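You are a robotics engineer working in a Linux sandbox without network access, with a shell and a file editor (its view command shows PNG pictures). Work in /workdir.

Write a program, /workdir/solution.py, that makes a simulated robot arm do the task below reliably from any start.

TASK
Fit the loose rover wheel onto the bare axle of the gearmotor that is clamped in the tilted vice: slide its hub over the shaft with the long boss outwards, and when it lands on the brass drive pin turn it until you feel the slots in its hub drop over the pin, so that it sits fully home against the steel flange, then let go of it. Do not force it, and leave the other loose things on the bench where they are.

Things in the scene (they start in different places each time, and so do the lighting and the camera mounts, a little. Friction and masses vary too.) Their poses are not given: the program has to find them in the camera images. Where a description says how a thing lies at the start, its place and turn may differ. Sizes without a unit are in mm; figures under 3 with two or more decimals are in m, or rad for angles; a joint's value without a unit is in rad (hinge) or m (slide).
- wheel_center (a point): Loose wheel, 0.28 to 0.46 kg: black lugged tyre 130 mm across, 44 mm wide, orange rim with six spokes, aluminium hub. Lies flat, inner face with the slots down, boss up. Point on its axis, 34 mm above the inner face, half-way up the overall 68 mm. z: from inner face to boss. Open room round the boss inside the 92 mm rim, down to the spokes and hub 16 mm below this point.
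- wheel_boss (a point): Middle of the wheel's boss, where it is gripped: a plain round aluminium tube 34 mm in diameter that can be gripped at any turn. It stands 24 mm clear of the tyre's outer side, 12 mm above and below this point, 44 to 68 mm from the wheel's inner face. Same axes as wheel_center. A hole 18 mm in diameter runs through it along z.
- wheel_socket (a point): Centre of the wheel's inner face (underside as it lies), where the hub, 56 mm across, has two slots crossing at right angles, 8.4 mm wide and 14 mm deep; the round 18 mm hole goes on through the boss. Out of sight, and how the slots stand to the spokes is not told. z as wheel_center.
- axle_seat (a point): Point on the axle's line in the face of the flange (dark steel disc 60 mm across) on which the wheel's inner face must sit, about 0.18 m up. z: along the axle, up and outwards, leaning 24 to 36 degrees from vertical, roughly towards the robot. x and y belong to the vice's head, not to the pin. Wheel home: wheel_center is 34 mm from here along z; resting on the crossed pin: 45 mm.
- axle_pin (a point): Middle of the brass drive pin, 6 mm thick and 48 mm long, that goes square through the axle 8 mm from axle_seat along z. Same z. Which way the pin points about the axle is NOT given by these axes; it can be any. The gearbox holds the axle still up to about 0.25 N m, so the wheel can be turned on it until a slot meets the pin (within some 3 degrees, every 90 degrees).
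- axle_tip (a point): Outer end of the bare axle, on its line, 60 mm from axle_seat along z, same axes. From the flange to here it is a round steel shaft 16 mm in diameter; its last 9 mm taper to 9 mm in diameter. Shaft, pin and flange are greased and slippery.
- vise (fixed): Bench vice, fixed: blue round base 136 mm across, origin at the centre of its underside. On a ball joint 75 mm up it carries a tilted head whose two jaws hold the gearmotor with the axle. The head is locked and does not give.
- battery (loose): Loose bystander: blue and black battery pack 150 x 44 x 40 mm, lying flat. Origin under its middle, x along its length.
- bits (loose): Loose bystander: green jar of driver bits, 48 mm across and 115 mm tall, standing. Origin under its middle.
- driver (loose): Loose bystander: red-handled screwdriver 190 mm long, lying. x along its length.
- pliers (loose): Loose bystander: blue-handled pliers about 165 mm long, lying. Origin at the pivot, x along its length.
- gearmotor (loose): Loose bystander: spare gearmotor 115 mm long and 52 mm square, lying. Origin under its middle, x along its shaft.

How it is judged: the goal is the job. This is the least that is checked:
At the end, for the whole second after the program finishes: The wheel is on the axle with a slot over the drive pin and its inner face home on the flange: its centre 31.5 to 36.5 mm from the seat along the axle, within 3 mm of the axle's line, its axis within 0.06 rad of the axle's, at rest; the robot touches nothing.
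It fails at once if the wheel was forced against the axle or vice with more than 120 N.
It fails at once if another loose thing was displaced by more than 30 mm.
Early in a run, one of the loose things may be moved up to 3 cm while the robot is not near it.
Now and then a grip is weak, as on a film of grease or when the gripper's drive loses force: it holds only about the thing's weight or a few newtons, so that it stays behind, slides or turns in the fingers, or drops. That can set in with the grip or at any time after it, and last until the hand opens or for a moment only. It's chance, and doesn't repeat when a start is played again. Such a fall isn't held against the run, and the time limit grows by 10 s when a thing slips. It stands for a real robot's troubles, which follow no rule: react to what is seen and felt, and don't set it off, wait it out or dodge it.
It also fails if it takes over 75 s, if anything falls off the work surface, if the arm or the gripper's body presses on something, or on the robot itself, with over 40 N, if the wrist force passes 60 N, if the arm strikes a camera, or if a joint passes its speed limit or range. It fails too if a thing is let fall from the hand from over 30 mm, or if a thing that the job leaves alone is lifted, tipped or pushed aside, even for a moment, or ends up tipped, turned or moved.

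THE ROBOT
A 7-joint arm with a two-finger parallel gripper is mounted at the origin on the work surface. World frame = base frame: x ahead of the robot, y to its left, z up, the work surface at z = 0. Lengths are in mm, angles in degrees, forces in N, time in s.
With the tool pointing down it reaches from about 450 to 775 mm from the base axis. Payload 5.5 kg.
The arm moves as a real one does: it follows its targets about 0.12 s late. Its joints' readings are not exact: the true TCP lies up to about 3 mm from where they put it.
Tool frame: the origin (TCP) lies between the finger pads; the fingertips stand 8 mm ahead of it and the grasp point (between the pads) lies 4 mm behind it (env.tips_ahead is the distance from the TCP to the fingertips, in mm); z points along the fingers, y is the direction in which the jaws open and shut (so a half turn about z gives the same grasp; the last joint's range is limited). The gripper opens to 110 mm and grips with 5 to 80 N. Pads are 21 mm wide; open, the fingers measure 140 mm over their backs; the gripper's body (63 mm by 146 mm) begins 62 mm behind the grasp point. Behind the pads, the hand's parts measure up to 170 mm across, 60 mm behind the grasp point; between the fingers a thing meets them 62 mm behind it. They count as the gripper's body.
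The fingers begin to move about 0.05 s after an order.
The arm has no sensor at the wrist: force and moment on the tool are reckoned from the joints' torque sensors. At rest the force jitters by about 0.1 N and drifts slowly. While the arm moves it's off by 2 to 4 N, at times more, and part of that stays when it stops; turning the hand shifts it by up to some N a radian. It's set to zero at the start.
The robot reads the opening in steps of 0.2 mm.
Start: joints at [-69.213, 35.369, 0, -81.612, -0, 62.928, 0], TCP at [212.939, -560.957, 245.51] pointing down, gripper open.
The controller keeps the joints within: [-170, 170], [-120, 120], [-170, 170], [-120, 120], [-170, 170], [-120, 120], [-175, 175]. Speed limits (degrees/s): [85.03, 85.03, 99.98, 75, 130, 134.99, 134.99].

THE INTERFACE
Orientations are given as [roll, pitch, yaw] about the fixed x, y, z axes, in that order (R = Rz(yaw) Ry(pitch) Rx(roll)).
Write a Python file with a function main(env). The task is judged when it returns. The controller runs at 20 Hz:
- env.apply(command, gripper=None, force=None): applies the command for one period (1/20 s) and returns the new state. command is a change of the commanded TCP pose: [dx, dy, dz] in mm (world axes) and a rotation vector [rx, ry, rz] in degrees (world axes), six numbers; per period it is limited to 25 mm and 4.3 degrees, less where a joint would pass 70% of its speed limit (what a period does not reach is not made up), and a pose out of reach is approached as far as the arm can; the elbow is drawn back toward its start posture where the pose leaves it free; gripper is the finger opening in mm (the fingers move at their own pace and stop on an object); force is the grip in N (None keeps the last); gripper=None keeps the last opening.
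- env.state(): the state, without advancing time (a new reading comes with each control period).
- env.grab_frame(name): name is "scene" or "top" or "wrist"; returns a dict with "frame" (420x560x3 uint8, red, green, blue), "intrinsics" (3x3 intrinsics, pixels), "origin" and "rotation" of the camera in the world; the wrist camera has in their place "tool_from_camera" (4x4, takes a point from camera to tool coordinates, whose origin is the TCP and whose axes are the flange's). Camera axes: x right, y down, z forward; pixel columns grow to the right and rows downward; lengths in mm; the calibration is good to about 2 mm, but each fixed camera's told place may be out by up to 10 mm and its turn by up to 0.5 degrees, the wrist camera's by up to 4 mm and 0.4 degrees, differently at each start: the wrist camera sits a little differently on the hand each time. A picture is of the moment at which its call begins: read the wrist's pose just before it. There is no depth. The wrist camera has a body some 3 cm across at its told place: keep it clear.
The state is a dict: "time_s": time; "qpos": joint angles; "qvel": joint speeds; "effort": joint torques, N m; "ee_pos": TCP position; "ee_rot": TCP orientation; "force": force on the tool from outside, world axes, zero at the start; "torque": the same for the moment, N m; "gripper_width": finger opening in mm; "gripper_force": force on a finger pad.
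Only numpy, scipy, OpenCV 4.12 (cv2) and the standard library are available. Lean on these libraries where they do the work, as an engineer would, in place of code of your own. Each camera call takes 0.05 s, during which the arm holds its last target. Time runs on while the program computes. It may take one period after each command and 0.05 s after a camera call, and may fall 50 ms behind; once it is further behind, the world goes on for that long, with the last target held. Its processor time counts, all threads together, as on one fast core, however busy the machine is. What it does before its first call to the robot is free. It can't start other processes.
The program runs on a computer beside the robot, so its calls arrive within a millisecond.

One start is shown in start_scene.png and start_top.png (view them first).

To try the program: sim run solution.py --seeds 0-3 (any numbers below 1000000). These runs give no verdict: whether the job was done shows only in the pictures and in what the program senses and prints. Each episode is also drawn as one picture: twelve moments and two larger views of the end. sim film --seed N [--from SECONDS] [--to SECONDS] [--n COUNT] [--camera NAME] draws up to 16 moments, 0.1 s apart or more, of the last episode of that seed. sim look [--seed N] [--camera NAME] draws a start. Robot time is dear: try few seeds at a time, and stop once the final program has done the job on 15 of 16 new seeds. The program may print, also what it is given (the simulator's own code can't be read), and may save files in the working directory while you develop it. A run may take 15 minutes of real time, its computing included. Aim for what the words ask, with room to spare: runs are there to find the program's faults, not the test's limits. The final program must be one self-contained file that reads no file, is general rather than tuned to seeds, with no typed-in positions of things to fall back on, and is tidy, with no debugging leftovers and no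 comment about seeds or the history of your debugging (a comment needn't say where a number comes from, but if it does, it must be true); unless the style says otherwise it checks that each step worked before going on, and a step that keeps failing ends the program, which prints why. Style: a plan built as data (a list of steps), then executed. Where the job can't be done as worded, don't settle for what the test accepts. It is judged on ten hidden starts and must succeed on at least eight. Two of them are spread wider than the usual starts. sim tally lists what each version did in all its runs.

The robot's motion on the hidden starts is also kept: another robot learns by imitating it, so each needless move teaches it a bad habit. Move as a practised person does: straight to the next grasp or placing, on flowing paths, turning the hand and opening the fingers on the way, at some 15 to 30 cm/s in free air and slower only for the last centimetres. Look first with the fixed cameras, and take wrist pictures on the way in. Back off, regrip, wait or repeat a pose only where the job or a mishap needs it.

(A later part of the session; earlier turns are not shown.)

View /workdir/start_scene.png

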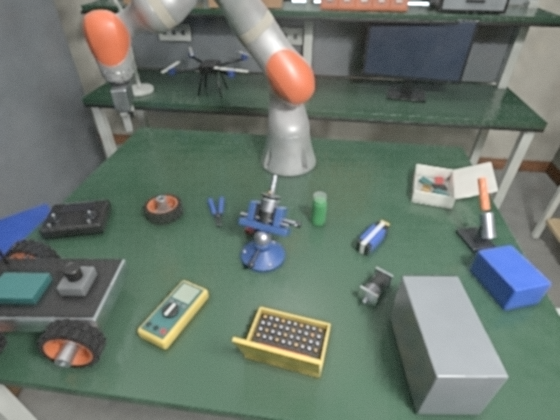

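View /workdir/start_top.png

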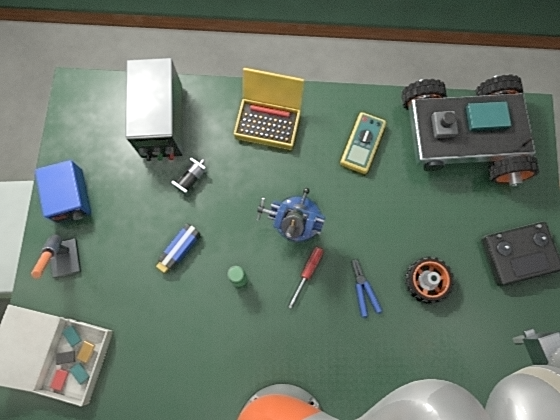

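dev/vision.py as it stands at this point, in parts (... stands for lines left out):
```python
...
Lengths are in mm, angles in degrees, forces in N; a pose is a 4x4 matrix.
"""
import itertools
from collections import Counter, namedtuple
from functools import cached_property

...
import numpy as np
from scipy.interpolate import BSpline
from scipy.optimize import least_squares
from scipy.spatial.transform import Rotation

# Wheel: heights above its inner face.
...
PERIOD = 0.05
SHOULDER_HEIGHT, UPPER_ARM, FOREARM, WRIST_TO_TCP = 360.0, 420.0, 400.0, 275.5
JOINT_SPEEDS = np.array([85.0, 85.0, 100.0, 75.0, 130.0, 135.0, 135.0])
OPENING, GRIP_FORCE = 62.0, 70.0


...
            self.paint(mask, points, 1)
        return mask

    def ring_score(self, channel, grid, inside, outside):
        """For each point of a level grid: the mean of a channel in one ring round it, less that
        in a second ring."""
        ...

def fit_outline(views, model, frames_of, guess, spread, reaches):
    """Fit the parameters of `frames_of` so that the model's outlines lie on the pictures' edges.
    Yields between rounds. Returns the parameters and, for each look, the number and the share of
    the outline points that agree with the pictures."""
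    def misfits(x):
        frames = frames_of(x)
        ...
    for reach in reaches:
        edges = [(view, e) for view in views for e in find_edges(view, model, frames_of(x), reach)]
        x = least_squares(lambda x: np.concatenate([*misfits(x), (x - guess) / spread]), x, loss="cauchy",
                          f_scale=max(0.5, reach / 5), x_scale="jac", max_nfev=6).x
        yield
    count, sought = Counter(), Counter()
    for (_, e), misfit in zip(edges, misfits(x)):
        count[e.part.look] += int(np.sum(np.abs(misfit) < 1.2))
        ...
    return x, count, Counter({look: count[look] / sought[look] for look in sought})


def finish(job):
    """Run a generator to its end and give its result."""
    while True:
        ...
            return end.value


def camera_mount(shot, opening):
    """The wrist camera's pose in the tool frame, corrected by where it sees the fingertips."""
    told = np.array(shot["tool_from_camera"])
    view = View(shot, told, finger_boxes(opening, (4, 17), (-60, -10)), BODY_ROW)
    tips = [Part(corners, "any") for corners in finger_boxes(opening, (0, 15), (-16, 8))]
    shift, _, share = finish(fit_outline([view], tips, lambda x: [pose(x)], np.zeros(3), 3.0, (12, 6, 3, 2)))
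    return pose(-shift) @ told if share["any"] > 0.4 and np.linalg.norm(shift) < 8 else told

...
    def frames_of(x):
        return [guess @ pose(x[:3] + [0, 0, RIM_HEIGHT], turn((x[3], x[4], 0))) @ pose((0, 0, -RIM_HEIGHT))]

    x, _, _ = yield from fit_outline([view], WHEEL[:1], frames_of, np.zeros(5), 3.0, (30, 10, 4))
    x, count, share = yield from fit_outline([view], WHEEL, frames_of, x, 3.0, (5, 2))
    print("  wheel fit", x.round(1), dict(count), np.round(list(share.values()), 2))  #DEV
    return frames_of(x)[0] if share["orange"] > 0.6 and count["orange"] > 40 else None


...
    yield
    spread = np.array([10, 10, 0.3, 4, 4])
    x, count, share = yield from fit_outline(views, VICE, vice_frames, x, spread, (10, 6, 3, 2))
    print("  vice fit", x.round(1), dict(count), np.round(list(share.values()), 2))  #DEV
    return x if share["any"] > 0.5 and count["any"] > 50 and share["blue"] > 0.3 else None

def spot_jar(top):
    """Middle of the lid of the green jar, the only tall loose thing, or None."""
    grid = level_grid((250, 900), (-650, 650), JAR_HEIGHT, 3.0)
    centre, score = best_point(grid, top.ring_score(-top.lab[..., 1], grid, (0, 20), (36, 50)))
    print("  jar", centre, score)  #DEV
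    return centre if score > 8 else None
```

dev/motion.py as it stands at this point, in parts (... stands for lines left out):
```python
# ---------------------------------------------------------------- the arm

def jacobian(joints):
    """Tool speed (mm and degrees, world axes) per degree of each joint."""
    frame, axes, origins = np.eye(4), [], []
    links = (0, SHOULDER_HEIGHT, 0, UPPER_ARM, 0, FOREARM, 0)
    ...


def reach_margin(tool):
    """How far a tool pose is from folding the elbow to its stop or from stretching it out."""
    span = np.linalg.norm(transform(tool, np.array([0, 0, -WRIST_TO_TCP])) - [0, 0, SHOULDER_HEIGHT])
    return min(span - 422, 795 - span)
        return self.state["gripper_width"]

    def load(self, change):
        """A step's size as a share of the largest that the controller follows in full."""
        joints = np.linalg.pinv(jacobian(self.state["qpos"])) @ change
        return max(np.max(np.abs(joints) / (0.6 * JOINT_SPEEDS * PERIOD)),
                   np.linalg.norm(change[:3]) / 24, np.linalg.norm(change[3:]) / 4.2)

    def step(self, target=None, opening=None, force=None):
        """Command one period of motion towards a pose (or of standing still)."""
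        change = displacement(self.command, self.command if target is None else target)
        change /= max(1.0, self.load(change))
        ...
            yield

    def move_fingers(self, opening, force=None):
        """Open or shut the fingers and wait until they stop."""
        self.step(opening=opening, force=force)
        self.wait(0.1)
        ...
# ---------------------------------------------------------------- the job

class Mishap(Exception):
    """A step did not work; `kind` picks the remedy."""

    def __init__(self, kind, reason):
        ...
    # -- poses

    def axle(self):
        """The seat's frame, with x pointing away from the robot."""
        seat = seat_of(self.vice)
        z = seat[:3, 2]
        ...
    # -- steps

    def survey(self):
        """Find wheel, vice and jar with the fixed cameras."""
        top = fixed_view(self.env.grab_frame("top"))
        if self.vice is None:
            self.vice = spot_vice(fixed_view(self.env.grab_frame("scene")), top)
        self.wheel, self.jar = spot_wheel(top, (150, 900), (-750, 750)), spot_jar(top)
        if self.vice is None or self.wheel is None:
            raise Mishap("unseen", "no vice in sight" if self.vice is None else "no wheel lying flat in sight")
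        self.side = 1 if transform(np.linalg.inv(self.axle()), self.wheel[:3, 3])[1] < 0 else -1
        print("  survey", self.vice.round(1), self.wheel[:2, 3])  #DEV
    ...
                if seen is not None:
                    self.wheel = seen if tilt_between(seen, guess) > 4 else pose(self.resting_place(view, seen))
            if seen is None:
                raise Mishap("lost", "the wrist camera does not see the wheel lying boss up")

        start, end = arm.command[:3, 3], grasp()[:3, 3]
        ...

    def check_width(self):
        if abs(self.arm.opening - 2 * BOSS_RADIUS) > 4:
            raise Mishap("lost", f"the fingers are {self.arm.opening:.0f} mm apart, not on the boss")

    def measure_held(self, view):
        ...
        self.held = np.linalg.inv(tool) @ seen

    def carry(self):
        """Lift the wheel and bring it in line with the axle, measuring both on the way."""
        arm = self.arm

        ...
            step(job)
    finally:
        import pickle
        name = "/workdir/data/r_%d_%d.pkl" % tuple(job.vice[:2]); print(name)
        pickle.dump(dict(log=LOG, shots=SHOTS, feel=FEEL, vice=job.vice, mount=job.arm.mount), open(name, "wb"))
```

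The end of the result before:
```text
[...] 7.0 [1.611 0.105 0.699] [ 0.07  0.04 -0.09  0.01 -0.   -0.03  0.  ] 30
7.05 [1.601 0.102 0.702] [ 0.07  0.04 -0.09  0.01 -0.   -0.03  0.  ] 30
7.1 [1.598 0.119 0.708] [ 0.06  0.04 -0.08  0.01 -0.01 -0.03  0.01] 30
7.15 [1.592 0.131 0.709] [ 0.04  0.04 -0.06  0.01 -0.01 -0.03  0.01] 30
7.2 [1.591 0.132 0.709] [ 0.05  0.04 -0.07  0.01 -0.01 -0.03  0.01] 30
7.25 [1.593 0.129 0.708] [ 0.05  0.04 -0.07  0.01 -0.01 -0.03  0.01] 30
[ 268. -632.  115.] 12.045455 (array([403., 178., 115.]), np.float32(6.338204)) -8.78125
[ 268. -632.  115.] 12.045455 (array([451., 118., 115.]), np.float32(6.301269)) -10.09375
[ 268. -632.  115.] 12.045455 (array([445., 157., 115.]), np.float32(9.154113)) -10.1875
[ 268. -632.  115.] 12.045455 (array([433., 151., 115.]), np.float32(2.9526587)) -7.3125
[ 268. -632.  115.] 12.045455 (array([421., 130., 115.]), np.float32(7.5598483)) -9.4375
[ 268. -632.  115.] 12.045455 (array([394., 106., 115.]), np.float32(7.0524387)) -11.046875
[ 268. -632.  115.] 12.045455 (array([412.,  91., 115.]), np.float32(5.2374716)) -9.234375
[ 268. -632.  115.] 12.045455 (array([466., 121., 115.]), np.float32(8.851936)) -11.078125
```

```bash
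cd /workdir; python3 - <<'E'
s=open('dev/vision.py').read()
s=s.replace('''    Yields between rounds. Returns the parameters and, for each look, the number and the share of
    the outline points that agree with the pictures."""''','''    Returns them and, for each look, the number and the share of outline points that agree."""''')
s=s.replace("max_nfev=6).x\n        yield\n","max_nfev=5).x\n")
i=s.index("def finish");j=s.index("def camera_mount");s=s[:i]+s[j:]
s=s.replace("finish(fit_outline([view], tips, lambda x: [pose(x)], np.zeros(3), 3.0, (12, 6, 3, 2)))","fit_outline([view], tips, lambda x: [pose(x)], np.zeros(3), 3.0, (12, 6, 3, 2))")
s=s.replace("yield from ","").replace("36)\n    yield\n","36)\n")
s=s.replace('''top.ring_score(-top.lab[..., 1], grid, (0, 20), (36, 50)))''','''top.ring_score(np.maximum(-top.lab[..., 1] - 20, 0), grid, (0, 20), (36, 50)))''').replace("score > 8 else","score > 1.5 else")
s=s.replace('''    def ring_score(''','''    def shows(self, points, margin):
        """Whether all the points are unhidden and at least `margin` pixels inside the picture."""
        hidden, pixels = self.hidden(), self.project(points)
        if np.any(pixels < margin) or np.any(pixels >= np.array(hidden.shape[::-1]) - margin):
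            return False
        columns, rows = pixels.astype(int).T
        return not hidden[rows, columns].any()

    def ring_score(''')
s=s.replace('''    return frames_of(x)[0] if share["orange"] > 0.6 and count["orange"] > 40 else None''','''    return frames_of(x)[0] if share["orange"] > 0.55 and count["orange"] > 35 and share["any"] > 0.4 else None''')
s=s.replace("from collections import Counter, namedtuple","from collections import Counter, deque, namedtuple")
s=s.replace("OPENING, GRIP_FORCE = 62.0, 70.0","""LAG = np.array([0.89, 0.81, 0.23, 0.06, 0.13])  # share of each of the last steps that the arm has yet to make
OPENING, NARROW_OPENING, GRIP_FORCE = 62.0, 48.0, 70.0
# On the axle.
HOVER = AXLE_LENGTH + 12  # height of the wheel's inner face above the seat before it goes on
SWING = 47.0  # the hand turns from this far on one side of its middle position to as far on the other
PRESS = 15.0  # force with which the wheel is held against pin or flange""")
s=s.replace('print("  vice fit", x.round(1)','print("  vice fit", x.round(1).tolist()')
open('dev/vision.py','w').write(s)
E
cat > dev/motion.py <<'E'


# ---------------------------------------------------------------- the arm

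def jacobian(joints):
    """Tool speed (mm and degrees, world axes) per degree of each joint."""
    frame, axes, origins = np.eye(4), [], []
    links = (0, SHOULDER_HEIGHT, 0, UPPER_ARM, 0, FOREARM, 0)
    up, side = np.array([0, 0, 1.0]), np.array([0, 1.0, 0])
    for angle, link, axis in zip(joints, links, (up, side, up, -side, up, side, up)):
        frame = frame @ pose((0, 0, link), turn(axis * angle))
        axes.append(frame[:3, :3] @ axis)
        origins.append(frame[:3, 3])
    tcp = transform(frame, up * WRIST_TO_TCP)
    return np.hstack([np.radians(np.cross(axes, tcp - np.array(origins))), axes]).T


def reach_margin(tool):
    """How far a tool pose is from folding the elbow to its stop or from stretching it out."""
    span = np.linalg.norm(transform(tool, np.array([0, 0, -WRIST_TO_TCP])) - [0, 0, SHOULDER_HEIGHT])
    return min(span - 422, 795 - span)


def displacement(start, end):
    return np.r_[end[:3, 3] - start[:3, 3], turn_between(start, end)]


def displaced(start, change):
    return pose(start[:3, 3] + change[:3], turn(change[3:]) @ start[:3, :3])


def bearing(vector):
    return np.degrees(np.arctan2(vector[1], vector[0]))


def round_the_base(start, end, shares, height):
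    """Points at one height on an arc about the robot's base, part of the way between two places."""
    radii = np.interp(shares, (0, 1), (np.hypot(*start[:2]), np.hypot(*end[:2])))
    angles = np.radians(np.interp(shares, (0, 1), (bearing(start), bearing(end))))
    return list(np.c_[radii * np.cos(angles), radii * np.sin(angles), np.full(len(radii), height)])


class Path:
    """A smooth path between two poses, drawn towards some corner points; `turning` is the stretch
    of it over which the hand turns. Progress along it is measured in seconds at full speed."""

    def __init__(self, start, corners, end, speed=260.0, turning=(0.0, 1.0)):
        points = np.array([start[:3, 3], *corners, end[:3, 3]])
        degree = min(3, len(points) - 1)
        knots = np.r_[[0] * degree, np.linspace(0, 1, len(points) - degree + 1), [1] * degree]
        places = BSpline(knots, points, degree)(np.linspace(0, 1, 200))
        lengths = np.linalg.norm(np.diff(places, axis=0), axis=1) + 1e-6
        share = np.r_[0, np.cumsum(lengths)] / lengths.sum()
        turns = np.outer(smoothstep((share - turning[0]) / (turning[1] - turning[0])), turn_between(start, end))
        angles = np.linalg.norm(np.diff(turns, axis=0), axis=1)
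        self.start, self.end, self.speed = start, end, speed
        self.changes = np.c_[places - places[0], turns]
        self.marks = np.r_[0, np.cumsum(np.maximum(lengths / speed, angles / 78))]

    def change_at(self, progress):
        return np.array([np.interp(progress, self.marks, column) for column in self.changes.T])

    def samples(self):
        return [displaced(self.start, change) for change in self.changes[::6]]


class Arm:
    """The robot, with the pose last commanded and the last few steps towards it."""

    def __init__(self, env):
        self.env, self.shot = env, env.grab_frame("wrist")
        self.state = env.state()
        self.command, self.clock = self.tool, self.state["time_s"]
        self.steps = deque([np.zeros(6)] * len(LAG), maxlen=len(LAG))
        self.mount = camera_mount(self.shot, self.opening)

    @property
    def tool(self):
        return pose(self.state["ee_pos"], euler("xyz", self.state["ee_rot"]))

    @property
    def opening(self):
        return self.state["gripper_width"]

    def distance_to(self, goal):
        return np.linalg.norm(goal[:3, 3] - self.command[:3, 3])

    def load(self, change):
        """A step's size as a share of the largest that the controller follows in full."""
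        joints = np.linalg.pinv(jacobian(self.state["qpos"])) @ change
        return max(np.max(np.abs(joints) / (0.58 * JOINT_SPEEDS * PERIOD)),
                   np.linalg.norm(change[:3]) / 24, np.linalg.norm(change[3:]) / 4.25)

    def step(self, target=None, opening=None, force=None):
        """Command one period of motion towards a pose (or of standing still)."""
        change = displacement(self.command, self.command if target is None else target)
        change /= max(1.0, self.load(change))
        self.state = self.env.apply(change, opening, force)
        self.command = displaced(self.command, change)
        idle = round((self.state["time_s"] - self.clock) / PERIOD) - 1
        self.steps.extendleft([np.zeros(6)] * idle + [change])
        self.clock = self.state["time_s"]
        LOG.append((self.command, self.state))  #DEV

    def wait(self, seconds):
        for _ in range(round(seconds / PERIOD)):
            self.step()

    def brake(self):
        change = self.steps[0]
        while np.abs(change).max() > 1:
            change = 0.65 * change
            self.step(displaced(self.command, change))

    def view(self, held=None):
        """The wrist camera as it now stands; `held` is the pose of a wheel that blocks its sight."""
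        tool, blockers = self.tool, finger_boxes(self.opening, (0, 16), (-60, 8))
        if held is not None:
            blockers.append(transform(held, WHEEL_BULK))
        return View(self.shot, tool @ self.mount, [transform(tool, b) for b in blockers], BODY_ROW)

    def snap(self):
        """Take a new wrist picture for `view`."""
        self.state = self.env.state()
        self.shot = self.env.grab_frame("wrist")
        SHOTS.append((self.state, self.shot))  #DEV

    def follow(self, path, watch=(), aim=None, opening=None, end_speed=0.0):
        """Run along a path in free air. The generator `watch` gets one turn each period, and the
        path's end is bent smoothly onto the pose given by `aim`, which `watch` may change."""
        watch, over = iter(watch), object()
        progress, pace, total = 0.0, 0.0, path.marks[-1]
        wanted, bend = np.zeros(6), np.zeros(6)
        deadline = self.env.state()["time_s"] + 3 * total + 3
        while self.state["time_s"] < deadline:
            busy = next(watch, over) is not over
            offset = displacement(path.end, aim()) if aim else np.zeros(6)
            wanted += 0.5 * (offset - wanted)
            bend += 0.5 * (wanted - bend)
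            left, pending = total - progress, np.abs(offset - bend).max()
            pace = min(1.0, pace + 3.0 * PERIOD, np.sqrt((end_speed / path.speed) ** 2 + 3.5 * left),
                       max(0.1, left / (0.03 * pending + 1e-6)))
            stride = path.change_at(progress + pace * PERIOD) - path.change_at(progress)
            pace /= max(1.0, self.load(stride) / 0.95)
            progress = min(total, progress + pace * PERIOD)
            target = displaced(displaced(path.start, path.change_at(progress)), bend)
            self.step(target, opening)
            behind = pending + np.abs(displacement(self.command, target)).max()
            # Whatever the controller left out shows as a gap that the arm's lag does not explain.
            gap = displacement(self.command, self.tool) + LAG @ np.array(self.steps)
            self.command = displaced(self.command, 0.15 * gap)
            if progress == total and not busy and behind < 0.6:
                return
        raise Mishap("unreachable", "the arm does not get to the end of its path")

    def move_fingers(self, opening, force=None):
        """Open or shut the fingers and wait until they stop."""
        self.step(opening=opening, force=force)
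        self.wait(0.1)
        for _ in range(40):
            before = self.opening
            self.step()
            if abs(self.opening - before) < 0.3:
                return


# ---------------------------------------------------------------- the job

class Mishap(Exception):
    """A step did not work; `kind` picks the remedy."""

    def __init__(self, kind, reason):
        super().__init__(reason)
        self.kind = kind


class Job:
    """What is known about the scene, and the steps of the plan."""

    def __init__(self, env):
        self.env, self.arm = env, Arm(env)
        self.start = self.arm.command
        self.vice, self.vice_measured, self.jar = None, False, None
        self.wheel = None  # the wheel's pose when last seen out of the hand
        self.planned = self.held = None  # its pose in the tool frame, as gripped and as last seen
        self.side = 1  # +1: it comes to the axle from the robot's right; -1: from its left
        self.on_axle = np.zeros(4)  # its commanded x, y, height and spin in the axle's frame
        self.force_zero, self.push = np.zeros(3), 0.0

    # -- poses and clearances

    def axle(self):
        """The seat's frame, with x pointing away from the robot."""
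        seat = seat_of(self.vice)
        z = seat[:3, 2]
        y = np.cross(z, seat[:3, 3] * [1, 1, 0])
        y /= np.linalg.norm(y)
        return pose(seat[:3, 3], np.c_[np.cross(y, z), y, z])

    def tool_on_axle(self, x, y, height, spin):
        return self.axle() @ pose((x, y, height), turn((0, 0, spin))) @ np.linalg.inv(self.held)

    def hover(self):
        return self.tool_on_axle(0, 0, HOVER, self.side * SWING)

    def height(self):
        """Of the held wheel's inner face above the seat."""
        return (np.linalg.inv(self.axle()) @ self.arm.tool @ self.held)[2, 3]

    def clearance(self, points):
        """Least distance from some points to the vice's head and the jar, taken as rows of balls."""
        head = vice_frames(self.vice)[0]
        balls = [(p, 38) for p in transform(head, box((0,), range(-50, 91, 20), (45, 75)))]
        balls += [(p, 25) for p in transform(head, box((0,), (0,), range(110, 171, 20)))]
        if self.jar is not None:
            balls += [(self.jar - [0, 0, depth], JAR_RADIUS + 5) for depth in (15, 50, 85)]
        centres, radii = zip(*balls)
        return np.min(cdist(points, centres) - radii)

    def plan_grip(self):
        """Choose the grip: the hand leans on the boss only as far as the elbow needs at the axle."""
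        for lean in range(0, 33, 2):
            height = GRIP_HEIGHT + 10.5 * np.sin(np.radians(lean))
            self.planned = self.held = np.linalg.inv(pose((0, 0, height), turn((0, 180 + lean, 0))))
            if all(reach_margin(self.tool_on_axle(0, 0, height, spin)) > 4
                   for height in (0, HOVER + 20) for spin in (-SWING, 0, SWING)):
                break
        print("  lean", lean)  #DEV

    def plan_heading(self):
        """The hand's heading on the lying wheel: clear, in reach, and near what the axle will need."""
        hand = np.vstack([box((-20, 20), range(-72, 73, 24), (-78, -120)), self.arm.mount[:3, 3]])
        axle, radial = self.axle(), bearing(self.wheel[:3, 3])
        ideal = radial + self.side * SWING + bearing(axle[:3, 0]) - bearing(axle[:3, 3])

        def cost(heading):
            tool = self.wheel @ pose(rotation=turn((0, 0, heading))) @ np.linalg.inv(self.held)
            crowding = max(0, 40 - self.clearance(transform(tool, hand)))
            return abs(heading - ideal) + 5 * crowding + 20 * max(0, 10 - reach_margin(tool))

        heading = min(radial + np.arange(-110, 111, 5), key=cost)
        print("  heading", round(heading), round(ideal), round(cost(heading)))  #DEV
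        return heading

    def plan_carry(self):
        """The flattest path to the axle on which the wheel stays well clear of vice and jar."""
        start, end = self.arm.command, self.hover()
        place, above = start[:3, 3], end[:3, 3] + 30 * self.axle()[:3, 2]
        if place[2] > above[2] - 100:
            return Path(start, [above], end, 150)
        for steep in np.linspace(0, 1, 5):
            corners = [place + [0, 0, 110 + 120 * steep],
                       *round_the_base(place, above, [0.35 * (1 - steep)], above[2] + 20 * steep), above]
            path = Path(start, corners, end, 240, turning=(0.2, 0.9))
            if self.clearance(np.vstack([transform(tool @ self.held, WHEEL_BULK[:96:2])
                                         for tool in path.samples()[:20]])) > 25:
                break
        print("  steep", steep)  #DEV
        return path

    # -- checks

    def check_grip(self, weak):
        """Raise a mishap if the boss has left the fingers or (of kind `weak`) if their force fails."""
        if abs(self.arm.opening - 2 * BOSS_RADIUS) > 5:
            raise Mishap("lost", f"the fingers are {self.arm.opening:.0f} mm apart, not on the boss")
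        if self.arm.state["gripper_force"] < 0.3 * GRIP_FORCE:
            raise Mishap(weak, "the grip has lost its force")

    def measure_held(self):
        """Update the wheel's pose in the hand from a new picture; tells whether it still sits well."""
        self.arm.snap()
        tool = self.arm.tool
        seen = fit_wheel(self.arm.view(), tool @ self.held)
        if seen is None:
            return False
        self.held = np.linalg.inv(tool) @ seen
        slide = displacement(*(held @ pose((0, 0, GRIP_HEIGHT)) for held in (self.planned, self.held)))[:3]
        print("  held", self.arm.state["time_s"], slide.round(1), round(tilt_between(self.planned, self.held), 1))  #DEV
        return np.linalg.norm(slide) < 7 and tilt_between(self.planned, self.held) < 6

    def seen_on_axle(self, guesses):
        """The wheel's height above the seat if a new picture shows it on the axle, else None."""
        self.arm.snap()
        view, axle = self.arm.view(), self.axle()
        for guess in guesses:
            seen = fit_wheel(view, axle @ pose((0, 0, guess)))
            if seen is not None:
                x, y, height = (np.linalg.inv(axle) @ seen)[:3, 3]
                print("  on axle", np.round([x, y, height, tilt_between(seen, axle)], 1))  #DEV
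                if np.hypot(x, y) < 8 and height < 45 and tilt_between(seen, axle) < 8:
                    return height
        return None

    # -- steps: fetching the wheel

    def survey(self):
        """Find wheel, vice and jar with the fixed cameras."""
        top = fixed_view(self.env.grab_frame("top"))
        if self.vice is None:
            self.vice = spot_vice(fixed_view(self.env.grab_frame("scene")), top)
        self.wheel, self.jar = spot_wheel(top, (150, 900), (-750, 750)), spot_jar(top)
        if self.vice is None or self.wheel is None:
            raise Mishap("unseen", "no vice in sight" if self.vice is None else "no wheel lying flat in sight")
        print("  survey", self.vice.round(1), self.wheel[:2, 3])  #DEV

    def sight_wheel(self):
        """Correct the lying wheel's pose from a new wrist picture; tells whether it was seen."""
        self.arm.snap()
        view = self.arm.view()
        guess = spot_wheel(view, *(self.wheel[:2, 3, None] + [-140, 140]))
        seen = None if guess is None else fit_wheel(view, guess)
        if seen is None:
            return False
        eye, rim = view.camera[:3, 3], transform(seen, np.array([0, 0, RIM_HEIGHT]))
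        if tilt_between(seen, guess) < 4 and abs(seen[2, 3]) < 7:
            # Flat on the bench: the known height gives the distance better than the picture does.
            seen = pose(eye + (rim - eye) * (RIM_HEIGHT - eye[2]) / (rim[2] - eye[2]) - [0, 0, RIM_HEIGHT])
        self.wheel = seen
        return True

    def reach(self):
        """Bring the open fingers round the boss, correcting by wrist pictures on the way in."""
        arm, axle = self.arm, self.axle()
        self.side = 1 if bearing(self.wheel[:3, 3]) < bearing(axle[:3, 3]) else -1
        self.plan_grip()
        hand = pose(rotation=turn((0, 0, self.plan_heading()))) @ np.linalg.inv(self.held)

        def grasp():
            return self.wheel @ hand

        def watch():
            rim = transform(self.wheel, WHEEL[0].corners)
            while arm.distance_to(grasp()) > 130:
                if arm.distance_to(grasp()) < 220 and arm.view().shows(rim, 25):
                    self.sight_wheel()
                    break
                yield
            while arm.distance_to(grasp()) > 85:
                yield
            if not self.sight_wheel():
                raise Mishap("unseen", "the wrist camera does not see the wheel lying boss up")

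        start, end = arm.command[:3, 3], grasp()[:3, 3]
        if min(reach_margin(grasp()), reach_margin(pose((0, 0, 80)) @ grasp())) < -15:
            raise Mishap("unreachable", "the wheel lies out of reach")
        tip = transform(axle, np.array([0, 0, AXLE_LENGTH]))
        arc = round_the_base(start, end, np.linspace(0, 0.8, 17), tip[2])
        if np.hypot(*(end - start)[:2]) < 10:
            corners = []
        elif cdist(arc, [tip]).min() < 150:
            corners = [*round_the_base(start, end, (0.25, 0.6, 1), tip[2] + 100), end + [0, 0, 90]]
        else:
            corners = [*round_the_base(start, end, (0.4, 1) if start[2] > 200 else (0, 1), end[2] + 190),
                       end + [0, 0, 80]]
        arm.follow(Path(arm.command, corners, grasp(), turning=(0, 0.85)), watch(), grasp, OPENING)

    def grip(self):
        self.arm.move_fingers(0, GRIP_FORCE)
        self.check_grip(weak="lost")

    def carry(self):
        """Lift the wheel and bring it in line with the axle, measuring both on the way."""
        arm = self.arm

        def until(condition):
            while not condition():
                yield
                self.check_grip(weak="slipping")

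        def check_wheel():
            if not self.measure_held():
                raise Mishap("slipping", "the wheel has moved in the fingers")

        def close_in():
            return arm.distance_to(self.hover()) < 45

        def axle_in_sight():
            ends = transform(self.axle(), np.array([[0, 0, 0], [0, 0, AXLE_LENGTH]]))
            return arm.distance_to(self.hover()) < 230 and arm.view(self.held).shows(ends, 25)

        def watch():
            start, views = arm.command, []
            if start[2, 3] < 150:
                yield from until(lambda: arm.distance_to(start) > 25)
                check_wheel()
            for _ in range(2):
                yield from until(lambda: axle_in_sight() or close_in())
                if close_in():
                    break
                check_wheel()
                views.append(arm.view(self.held))
                vice = fit_vice(views, self.vice)
                if vice is not None:
                    self.vice, self.vice_measured = vice, True
                taken_at = arm.command
                yield from until(lambda: arm.distance_to(taken_at) > 20 or close_in())
            if not self.vice_measured:
                raise Mishap("off line", "the wrist camera did not get a good view of the axle")
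            yield from until(lambda: arm.distance_to(self.hover()) < 25)
            check_wheel()

        arm.follow(self.plan_carry(), watch(), self.hover, end_speed=30)
        self.on_axle = np.array([0, 0, HOVER, self.side * SWING])
        readings = []
        for speed in (30, 30, 25, 20):
            self.force_zero = arm.state["force"]
            self.feel(speed, weak="slipping")
            readings.append(arm.state["force"])
        self.force_zero, self.push = np.mean(readings, axis=0), 0.0

    # -- steps: on the axle

    def feel(self, advance, spin_rate=0.0, weak="loose"):
        """One period of motion along and about the axle, giving way to sideways force."""
        arm, axes = self.arm, self.axle()[:3, :3]
        sideways = ((arm.state["force"] - self.force_zero) @ axes)[:2]
        sideways *= max(0.0, 1 - 3.0 / max(np.linalg.norm(sideways), 1e-6))
        self.on_axle += PERIOD * np.r_[np.clip(0.6 * sideways, -12, 12), -advance, spin_rate]
        arm.step(self.tool_on_axle(*self.on_axle))
        before, self.push = self.push, (arm.state["force"] - self.force_zero) @ axes[:, 2]
        if self.push > max(5.0, before + 3.5):
            # It has struck something: take back the lead that the command has on the arm.
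            self.on_axle[2] = max(self.on_axle[2], self.height() - 0.2)
        FEEL.append(np.r_[arm.state["time_s"], self.on_axle, self.height(), (arm.state["force"] - self.force_zero) @ axes, arm.state["torque"] @ axes[:, 2], arm.state["gripper_force"], arm.opening])  #DEV
        self.check_grip(weak)

    def press(self, speed, spin_rate=0.0):
        """One period of advancing at up to `speed`, or of leaning with PRESS on what is in the way."""
        lack = PRESS - self.push
        free = speed > 15 and self.push < 6
        self.feel(speed if free else np.clip(lack * (0.2 + 0.05 * abs(lack)), -12, speed), spin_rate)

    def press_to_rest(self, speed_at):
        """Advance until something firm stops the wheel; False if nothing does."""
        heights = deque(maxlen=10)
        for _ in range(round(10 / PERIOD)):
            self.press(speed_at(self.on_axle[2]))
            if self.push > 0.6 * PRESS:
                heights.append(self.height())
            else:
                heights.clear()
            patience = 3 if self.height() < PIN_TOP + 5 else 10
            if len(heights) >= patience and heights[-patience] - heights[-1] < 0.3:
                return True
            if self.height() < -5:
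                break
        return False

    def slide_on(self):
        """Slide the hub over the shaft, slowly at the tip and at the pin, until it lands."""
        heights, speeds = (13.5, 21, 50, 56), (8, 45, 45, 12)
        landed = self.press_to_rest(lambda height: np.interp(height, heights, speeds))
        sits_well = self.measure_held()
        self.on_axle[:3] = (np.linalg.inv(self.axle()) @ self.arm.command @ self.held)[:3, 3]
        if self.height() > PIN_TOP + 6:
            raise Mishap("off line", f"the wheel stops {self.height():.0f} mm short of the flange")
        if not (landed and sits_well):
            raise Mishap("loose", "the fingers slide on the boss")

    def turn_home(self):
        """Turn the wheel on the pin until a slot drops over it, then push it home."""
        landing = self.height()

        def depth():
            return landing - self.height()

        def dropped():
            return depth() > 3 or self.height() < PIN_TOP / 2

        for way, rate in ((-self.side, 35), (self.side, 20)):
            while way * self.on_axle[3] < SWING + (8 if depth() > 0.6 else 0) and not dropped():
                self.press(12, way * np.interp(depth(), (0.6, 2), (rate, 10)))
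        if not dropped():
            raise Mishap("loose", "no slot met the pin")
        if not self.press_to_rest(lambda height: np.interp(height, (2.5, 5), (7, 15))):
            raise Mishap("loose", "the wheel does not come to rest on the flange")

    def let_go(self):
        """Open the fingers and see that the wheel is home."""
        self.arm.move_fingers(NARROW_OPENING)
        height = self.seen_on_axle((0, PIN_TOP))
        if height is None:
            raise Mishap("lost", "the wheel is not seen on the axle")
        if height > PIN_TOP / 2:
            raise Mishap("on pin", f"the wheel sits {height:.0f} mm off the flange")

    def withdraw(self):
        arm = self.arm
        arm.follow(Path(arm.command, [], pose(60 * self.axle()[:3, 2]) @ arm.command, 200))

    # -- steps: after a mishap

    def set_down(self):
        """Put the wheel back where it lay."""
        arm = self.arm
        heading = bearing((arm.command @ self.held)[:3, 0])

        def low():
            return self.wheel @ pose((0, 0, 5), turn((0, 0, heading))) @ np.linalg.inv(self.held)

        def watch():
            while arm.distance_to(low()) > 70:
                if arm.opening < BOSS_RADIUS:
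                    raise Mishap("lost", "the wheel has dropped")
                yield
            self.measure_held()

        start, end = arm.command[:3, 3], low()[:3, 3]
        if arm.opening < BOSS_RADIUS:
            return
        corners = [] if np.hypot(*(end - start)[:2]) < 10 else [np.r_[end[:2], start[2]], (end + [*end[:2], start[2]]) / 2]
        arm.follow(Path(arm.command, corners, low(), 200, turning=(0, 0.7)), watch(), low)
        arm.wait(0.15)
        zero = arm.state["force"][2]
        for _ in range(16):
            arm.step(pose((0, 0, -0.5)) @ arm.command)
            if arm.state["force"][2] - zero > 5:
                break

    def search(self):
        """Open the hand and look where the wheel has got to: on the axle, back in its place, or elsewhere."""
        arm = self.arm
        near_axle = self.vice_measured and arm.distance_to(self.hover()) < 100
        arm.move_fingers(NARROW_OPENING if near_axle else OPENING)
        if arm.command[2, 3] > 150:
            arm.wait(1.0)  # a falling wheel comes to rest
        if near_axle and self.seen_on_axle((PIN_TOP, 0)) is not None:
            raise Mishap("loose", "the wheel has slid onto the axle")
        if not self.sight_wheel():
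            self.survey()

    def stand_clear(self):
        """Go back to the start pose, out of the fixed cameras' way."""
        arm = self.arm
        start, end = arm.command[:3, 3], self.start[:3, 3]
        if arm.distance_to(self.start) > 5:
            height = max(start[2], self.axle()[2, 3] + 160)
            arm.follow(Path(arm.command, round_the_base(start, end, (0, 0.1, 0.5, 0.8), height), self.start,
                            turning=(0.2, 1)))
        arm.wait(0.5)

    def back_off(self):
        """Draw the wheel off the axle and to one side, for a new look."""
        arm = self.arm
        if self.height() < HOVER - 3 and arm.distance_to(self.hover()) < 80:
            while self.on_axle[2] < HOVER:
                self.feel(-40)
        aside = self.tool_on_axle(0, -170 * self.side, HOVER + 40, self.side * SWING)
        arm.follow(Path(arm.command, [arm.command[:3, 3] + 30 * self.axle()[:3, 2]], aside, 200))

    def regrip(self):
        """Take a new hold of the wheel that rests on the pin."""
        arm, self.held = self.arm, self.planned
        self.on_axle = np.array([0, 0, PIN_TOP, self.side * SWING])
        arm.follow(Path(arm.command, [], self.tool_on_axle(*self.on_axle), 100))
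        arm.wait(0.25)
        self.force_zero, self.push = arm.state["force"], 0.0
        arm.move_fingers(0, GRIP_FORCE)
        self.check_grip(weak="loose")


# ---------------------------------------------------------------- the plan

SEAT = [Job.slide_on, Job.turn_home, Job.let_go, Job.withdraw]
FETCH_AND_SEAT = [Job.reach, Job.grip, Job.carry, *SEAT]
PLAN = [Job.survey, *FETCH_AND_SEAT]
# What replaces the rest of the plan after each kind of mishap.
REMEDIES = {
    "unseen": [Job.stand_clear, *PLAN],
    "lost": [Job.search, *FETCH_AND_SEAT],
    "slipping": [Job.set_down, Job.search, *FETCH_AND_SEAT],
    "off line": [Job.back_off, Job.carry, *SEAT],
    "loose": [Job.let_go, Job.withdraw],
    "on pin": [Job.regrip, *SEAT],
}
MAX_REPEATS = 3
LOG, SHOTS, FEEL = [], [], []  #DEV


def main(env):
    cv2.setNumThreads(1)
    job, steps, mishaps = Job(env), deque(PLAN), Counter()
    while steps:
        step = steps.popleft()
        print(step.__name__, round(env.state()["time_s"], 2))  #DEV
        try:
            step(job)
        except Mishap as mishap:
            job.arm.brake()
            print(f"{step.__name__}: {mishap}")
            mishaps[mishap.kind] += 1
            if mishap.kind not in REMEDIES or mishaps[mishap.kind] > MAX_REPEATS:
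                print(f"Giving up: {mishap}")
                return
            steps = deque(REMEDIES[mishap.kind])
    print("The wheel is home on the axle.")
E
cat > dev/wrap.py <<'E'


_main = main
def main(env):
    import pickle
    jobs = []
    init = Job.__init__
    def spy(self, e):
        jobs.append(self); init(self, e)
    Job.__init__ = spy
    try:
        _main(env)
    finally:
        job = jobs[0]
        name = "/workdir/data/r_%d_%d.pkl" % tuple(job.vice[:2]); print(name)
        q = np.array([l[1]["qpos"] for l in LOG]); print("qmax", np.abs(q).max(0).round(1))
        pickle.dump(dict(log=LOG, shots=SHOTS, feel=FEEL, vice=job.vice, mount=job.arm.mount), open(name, "wb"))
E
sed -i 's/^from scipy.spatial.transform/from scipy.spatial.distance import cdist\n&/' dev/vision.py
cat > dev/build.sh <<'E'
cd /workdir; cat dev/vision.py dev/motion.py dev/wrap.py > dev/run.py; cat dev/vision.py dev/motion.py | grep -v '#DEV' > solution.py
E
sh dev/build.sh; sim run dev/run.py --seeds 1-4
```

```text
seed 1: ran (41.89 s, 0.14 s of it while the program computed)
  peaks (forces smoothed over 0.04 s; joint_speed as a share of its limit): {'wrist_N': 7.66, 'joint_speed': 0.57}
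  printed:
    survey 0.12
      jar [445. 157. 115.] 9.158767
      survey [662.3  26.9   0.   27.   20. ] [ 614. -320.]
    reach 0.29
      lean 0
      heading 12 15 2
      wheel fit [ 0.2  0.1  2.7  0.9 -0.7] {'any': 40, 'orange': 150} [0.74 1.  ]
      wheel fit [-1.3 -0.1  1.9 -0.   0. ] {'any': 62, 'orange': 150} [0.97 1.  ]
    grip 3.09
    carry 3.34
      steep 0.0
      wheel fit [-0.1  0.   1.4  0.1  0.9] {'any': 66, 'orange': 83} [1.   0.86]
      held 3.5917 [-0.  -0.  -1.4] 0.9
      wheel fit [ 0.3 -0.   0.3  0.  -0. ] {'any': 64, 'orange': 54} [1.   0.56]
      held 5.1917 [-0.3 -0.  -1.7] 0.9
      vice fit [667.4, 19.6, 0.0, 28.2, 20.6] {'any': 125, 'blue': 97} [0.87 0.51]
      wheel fit [ 0.   0.   0.  -0.1  0.1] {'any': 65, 'orange': 46} [1.   0.47]
    carry: the wheel has moved in the fingers
    set_down 5.74
      wheel fit [-0.1  0.  -0.1 -0.1 -0.1] {'any': 65, 'orange': 71} [1.   0.73]
      held 7.8417 [-0.2  0.  -1.6] 0.8
    search 8.99
      wheel fit [ 0.2  0.4  1.8 -0.7  0.5] {'any': 99, 'orange': 42} [0.98 0.55]
      jar [448. 160. 115.] 7.201071
      survey [667.4  19.6   0.   28.2  20.6] [ 316. -390.]
    reach 9.44
      lean 0
      heading -11 -9 2
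    reach: the wrist camera does not see the wheel lying boss up
    stand_clear 11.84
    survey 14.54
      jar [445. 157. 115.] 8.90045
      survey [667.4  19.6   0.   28.2  20.6] [ 636. -328.]
    reach 14.59
      lean 0
      heading 13 14 2
      wheel fit [-0.7  0.4  2.8  1.1 -0.7] {'any': 42, 'orange': 150} [0.76 1.  ]
      wheel fit [-0.2  0.2  2.   0.2  0.1] {'any': 60, 'orange': 150} [0.97 1.  ]
    grip 17.39
    carry 17.64
      steep 0.0
      wheel fit [-0.   0.   1.2  0.   0.8] {'any': 65, 'orange': 84} [1.   0.87]
      held 17.8917 [-0.2  0.  -1.2] 0.8
      wheel fit [ 0.3 -0.   0.3  0.1  0. ] {'any': 65, 'orange': 66} [1.   0.68]
      held 19.4417 [-0.4 -0.  -1.5] 0.9
      vice fit [667.4, 19.9, 0.1, 28.3, 20.7] {'any': 149, 'blue': 102} [0.98 0.49]
      wheel fit [ 0.  -0.   0.1 -0.1  0.1] {'any': 65, 'orange': 51} [1.   0.53]
    carry: the wheel has moved in the fingers
    set_down 19.94
      wheel fit [-0.   0.  -0.1 -0.1 -0.1] {'any': 65, 'orange': 70} [1.   0.72]
      held 21.9417 [-0.4  0.  -1.4] 0.8
    search 23.09
      wheel fit [ 0.2  0.3  1.8 -0.7  0.6] {'any': 100, 'orange': 52} [0.99 0.66]
    reach 23.49
      lean 0
      heading 12 13 2
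      wheel fit [ 0.5  0.8  1.8 -0.6  0.5] {'any': 101, 'orange': 51} [1.   0.65]
    grip 24.34
    carry 24.59
      steep 0.0
      wheel fit [0.3 0.  1.5 0.1 0.9] {'any': 65, 'orange': 78} [1.  0.8]
      held 24.8417 [-0.5 -0.  -1.5] 0.9
      wheel fit [0.3 0.  0.3 0.1 0. ] {'any': 65, 'orange': 53} [1.   0.55]
    carry: the wheel has moved in the fingers
    set_down 26.74
      wheel fit [ 0.3  0.   0.2  0.1 -0. ] {'any': 65, 'orange': 65} [1.   0.67]
      held 28.6417 [-0.7  0.  -1.7] 0.8
    search 29.79
      wheel fit [ 0.2  0.3  1.8 -0.6  0.5] {'any': 100, 'orange': 43} [0.99 0.54]
      jar [448. 160. 115.] 7.171097
      survey [6.674e+02 1.990e+01 1.000e-01 2.830e+01 2.070e+01] [ 316. -382.]
    reach 30.24
      lean 0
      heading -10 -9 2
    reach: the wrist camera does not see the wheel lying boss up
    stand_clear 32.64
    survey 35.34
      jar [445. 157. 115.] 8.881891
      survey [6.674e+02 1.990e+01 1.000e-01 2.830e+01 2.070e+01] [ 636. -328.]
    reach 35.39
      lean 0
      heading 13 14 2
      wheel fit [-1.1  0.6  2.7  1.1 -0.6] {'any': 41, 'orange': 150} [0.75 1.  ]
      wheel fit [-0.3  0.2  1.8  0.1  0.2] {'any': 61, 'orange': 150} [1. 1.]
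    grip 38.19
    carry 38.44
      steep 0.0
      wheel fit [0.  0.  1.2 0.1 0.8] {'any': 65, 'orange': 90} [1.   0.93]
      held 38.6917 [-0.2  0.  -1.2] 0.8
      wheel fit [ 0.3 -0.   0.3  0.   0. ] {'any': 65, 'orange': 46} [1.   0.47]
    carry: the wheel has moved in the fingers
    Giving up: the wheel has moved in the fingers
    /workdir/data/r_667_19.pkl
    qmax [ 69.2  67.   25.  105.6  17.6  73.   75.3]
seed 2: ran (12.56 s, 0.11 s of it while the program computed)
  peaks (forces smoothed over 0.04 s; joint_speed as a share of its limit): {'wrist_N': 12.41, 'joint_speed': 0.49}
  printed:
    survey 0.11
      jar [433. 151. 115.] 2.9299643
      survey [697.3 -52.6   0.   30.  -16. ] [ 492. -314.]
    reach 0.21
      lean 0
      heading 17 19 1
      wheel fit [-0.5  0.6  3.   0.6 -0.1] {'any': 47, 'orange': 139} [0.94 1.  ]
      wheel fit [-0.9  0.2  1.1 -0.2 -0.1] {'any': 58, 'orange': 144} [0.97 0.96]
    grip 2.66
    carry 2.91
      steep 0.0
      wheel fit [-0.8  0.1  0.3 -0.4  0.4] {'any': 63, 'orange': 88} [0.97 0.91]
      held 3.1583 [ 0.7  0.2 -0.3] 0.6
      wheel fit [ 0.  -0.1  0.  -0.   0.5] {'any': 67, 'orange': 88} [1.   0.91]
      held 4.6083 [ 0.6  0.  -0.4] 1.0
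      vice fit [698.1, -56.8, 3.3, 32.1, -18.3] {'any': 123, 'blue': 73} [0.86 0.47]
      wheel fit [-0.  -0.   0.   0.   0.1] {'any': 66, 'orange': 85} [1.   0.88]
      held 4.7583 [ 0.6  0.  -0.4] 1.0
      vice fit [698.1, -56.7, 3.3, 32.1, -18.3] {'any': 234, 'blue': 154} [0.86 0.55]
      wheel fit [ 0.  0.  0.  0. -0.] {'any': 66, 'orange': 85} [1.   0.88]
      held 5.0583 [ 0.6  0.  -0.4] 1.0
    slide_on 5.56
      wheel fit [-0.9  0.1  0.5  0.2  1.5] {'any': 61, 'orange': 89} [1.   0.92]
      held 9.8583 [ 1.2  0.  -0.9] 2.5
    turn_home 9.91
    let_go 10.26
      wheel fit [-2.8 -0.5 -0.1 -0.8  1.1] {'any': 88, 'orange': 76} [0.99 0.9 ]
      on axle [-3.6 -1.1 -0.1  1.4]
    withdraw 10.61
    The wheel is home on the axle.
    /workdir/data/r_698_-56.pkl
    qmax [ 69.2  50.5  16.5 112.5  29.9  62.9  46.8]
seed 3: ran (17.07 s, 0.07 s of it while the program computed)
  peaks (forces smoothed over 0.04 s; joint_speed as a share of its limit): {'wrist_N': 15.88, 'joint_speed': 0.44}
  printed:
    survey 0.12
      jar [403. 178. 115.] 6.375907
      survey [613.3  32.7   0.   24.    4. ] [520. 378.]
    reach 0.22
      lean 0
      heading -9 -11 2
      wheel fit [ 1.1 -1.1  5.5  0.5  0.1] {'any': 38, 'orange': 114} [0.95 1.  ]
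      wheel fit [-0.3  0.9  2.   0.7  0. ] {'any': 59, 'orange': 150} [0.98 1.  ]
    grip 5.62
    carry 5.87
      steep 0.0
      wheel fit [ 0.1 -0.   0.8  0.1  0.7] {'any': 67, 'orange': 96} [1.   0.99]
      held 6.1167 [-0.2 -0.1 -0.8] 0.7
      wheel fit [-0.2  0.  -0.3  0.1  0.4] {'any': 67, 'orange': 87} [1.  0.9]
      held 7.7667 [-0.  -0.1 -0.5] 1.1
      vice fit [613.5, 37.6, 3.6, 25.4, 3.7] {'any': 128, 'blue': 107} [0.81 0.73]
      wheel fit [-0.  -0.  -0.  -0.1  0.1] {'any': 67, 'orange': 85} [1.   0.88]
      held 7.9167 [-0.  -0.1 -0.5] 1.2
      vice fit [613.6, 37.3, 3.6, 25.5, 3.7] {'any': 192, 'blue': 180} [0.76 0.66]
      wheel fit [-0.   0.   0.   0.1  0.1] {'any': 67, 'orange': 86} [1.   0.89]
      held 8.2167 [-0.  -0.1 -0.5] 1.3
    slide_on 8.77
      wheel fit [-0.1 -0.   0.1 -0.1  0.3] {'any': 66, 'orange': 84} [0.99 0.87]
      held 11.8667 [-0.  -0.1 -0.6] 1.5
    turn_home 11.92
    let_go 14.77
      wheel fit [-3.2 -2.  -2.1 -0.2  0.8] {'any': 100, 'orange': 75} [0.98 0.89]
      on axle [-3.8 -2.2 -2.1  0.9]
    withdraw 15.12
    The wheel is home on the axle.
    /workdir/data/r_613_37.pkl
    qmax [ 69.2  57.6  15.2 117.8   9.2  74.1  60.6]
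seed 4: ran (13.93 s, 0.13 s of it while the program computed)
  peaks (forces smoothed over 0.04 s; joint_speed as a share of its limit): {'wrist_N': 26.15, 'joint_speed': 0.54}
  printed:
    survey 0.13
      jar [394. 106. 115.] 7.0677667
      survey [691.2 -23.1   0.   27.  -16. ] [ 570. -316.]
    reach 0.28
      lean 0
      heading 21 22 1
      wheel fit [ 0.3 -0.6  2.5 -0.7  0.5] {'any': 43, 'orange': 149} [0.8 1. ]
      wheel fit [-0.3 -0.2  1.5 -0.   0.2] {'any': 58, 'orange': 150} [0.97 1.  ]
    grip 2.88
    carry 3.13
      steep 0.0
      wheel fit [-0.1 -0.   0.3 -0.1  0.1] {'any': 63, 'orange': 94} [0.97 0.96]
      held 3.3833 [ 0.  -0.  -0.3] 0.1
      wheel fit [ 0.1 -0.1  0.3  0.1  0.6] {'any': 62, 'orange': 91} [0.95 0.93]
      held 4.8333 [-0.2 -0.2 -0.6] 0.7
      vice fit [707.6, -21.7, 1.2, 31.4, -19.3] {'any': 81, 'blue': 79} [0.81 0.55]
      wheel fit [-0. -0.  0. -0. -0.] {'any': 60, 'orange': 91} [0.92 0.93]
      held 4.9833 [-0.2 -0.2 -0.6] 0.7
      vice fit [707.4, -21.4, 2.0, 31.4, -19.1] {'any': 196, 'blue': 173} [0.84 0.57]
      wheel fit [ 0.1  0.  -0.2 -0.3 -1. ] {'any': 64, 'orange': 92} [0.96 0.94]
      held 5.3833 [-0.1 -0.1 -0.4] 0.4
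    slide_on 5.88
      wheel fit [-0.1 -0.   0.  -0.   0. ] {'any': 66, 'orange': 88} [0.99 0.9 ]
      held 8.6833 [ 0.  -0.1 -0.4] 0.5
    turn_home 8.73
    let_go 11.63
      wheel fit [-2.3  0.2 -1.2  0.1 -0.4] {'any': 86, 'orange': 82} [0.9  0.91]
      on axle [-2.   0.3 -1.2  0.4]
    withdraw 11.98
    The wheel is home on the axle.
    /workdir/data/r_707_-21.pkl
    qmax [ 69.2  58.2  21.8 108.7  31.1  63.9  46.6]
seed 1 drawn, picture: /workdir/pics/film_18_1.png
seed 2 drawn, picture: /workdir/pics/film_18_2.png
seed 3 drawn, picture: /workdir/pics/film_18_3.png
seed 4 drawn, picture: /workdir/pics/film_18_4.png
4 run
```

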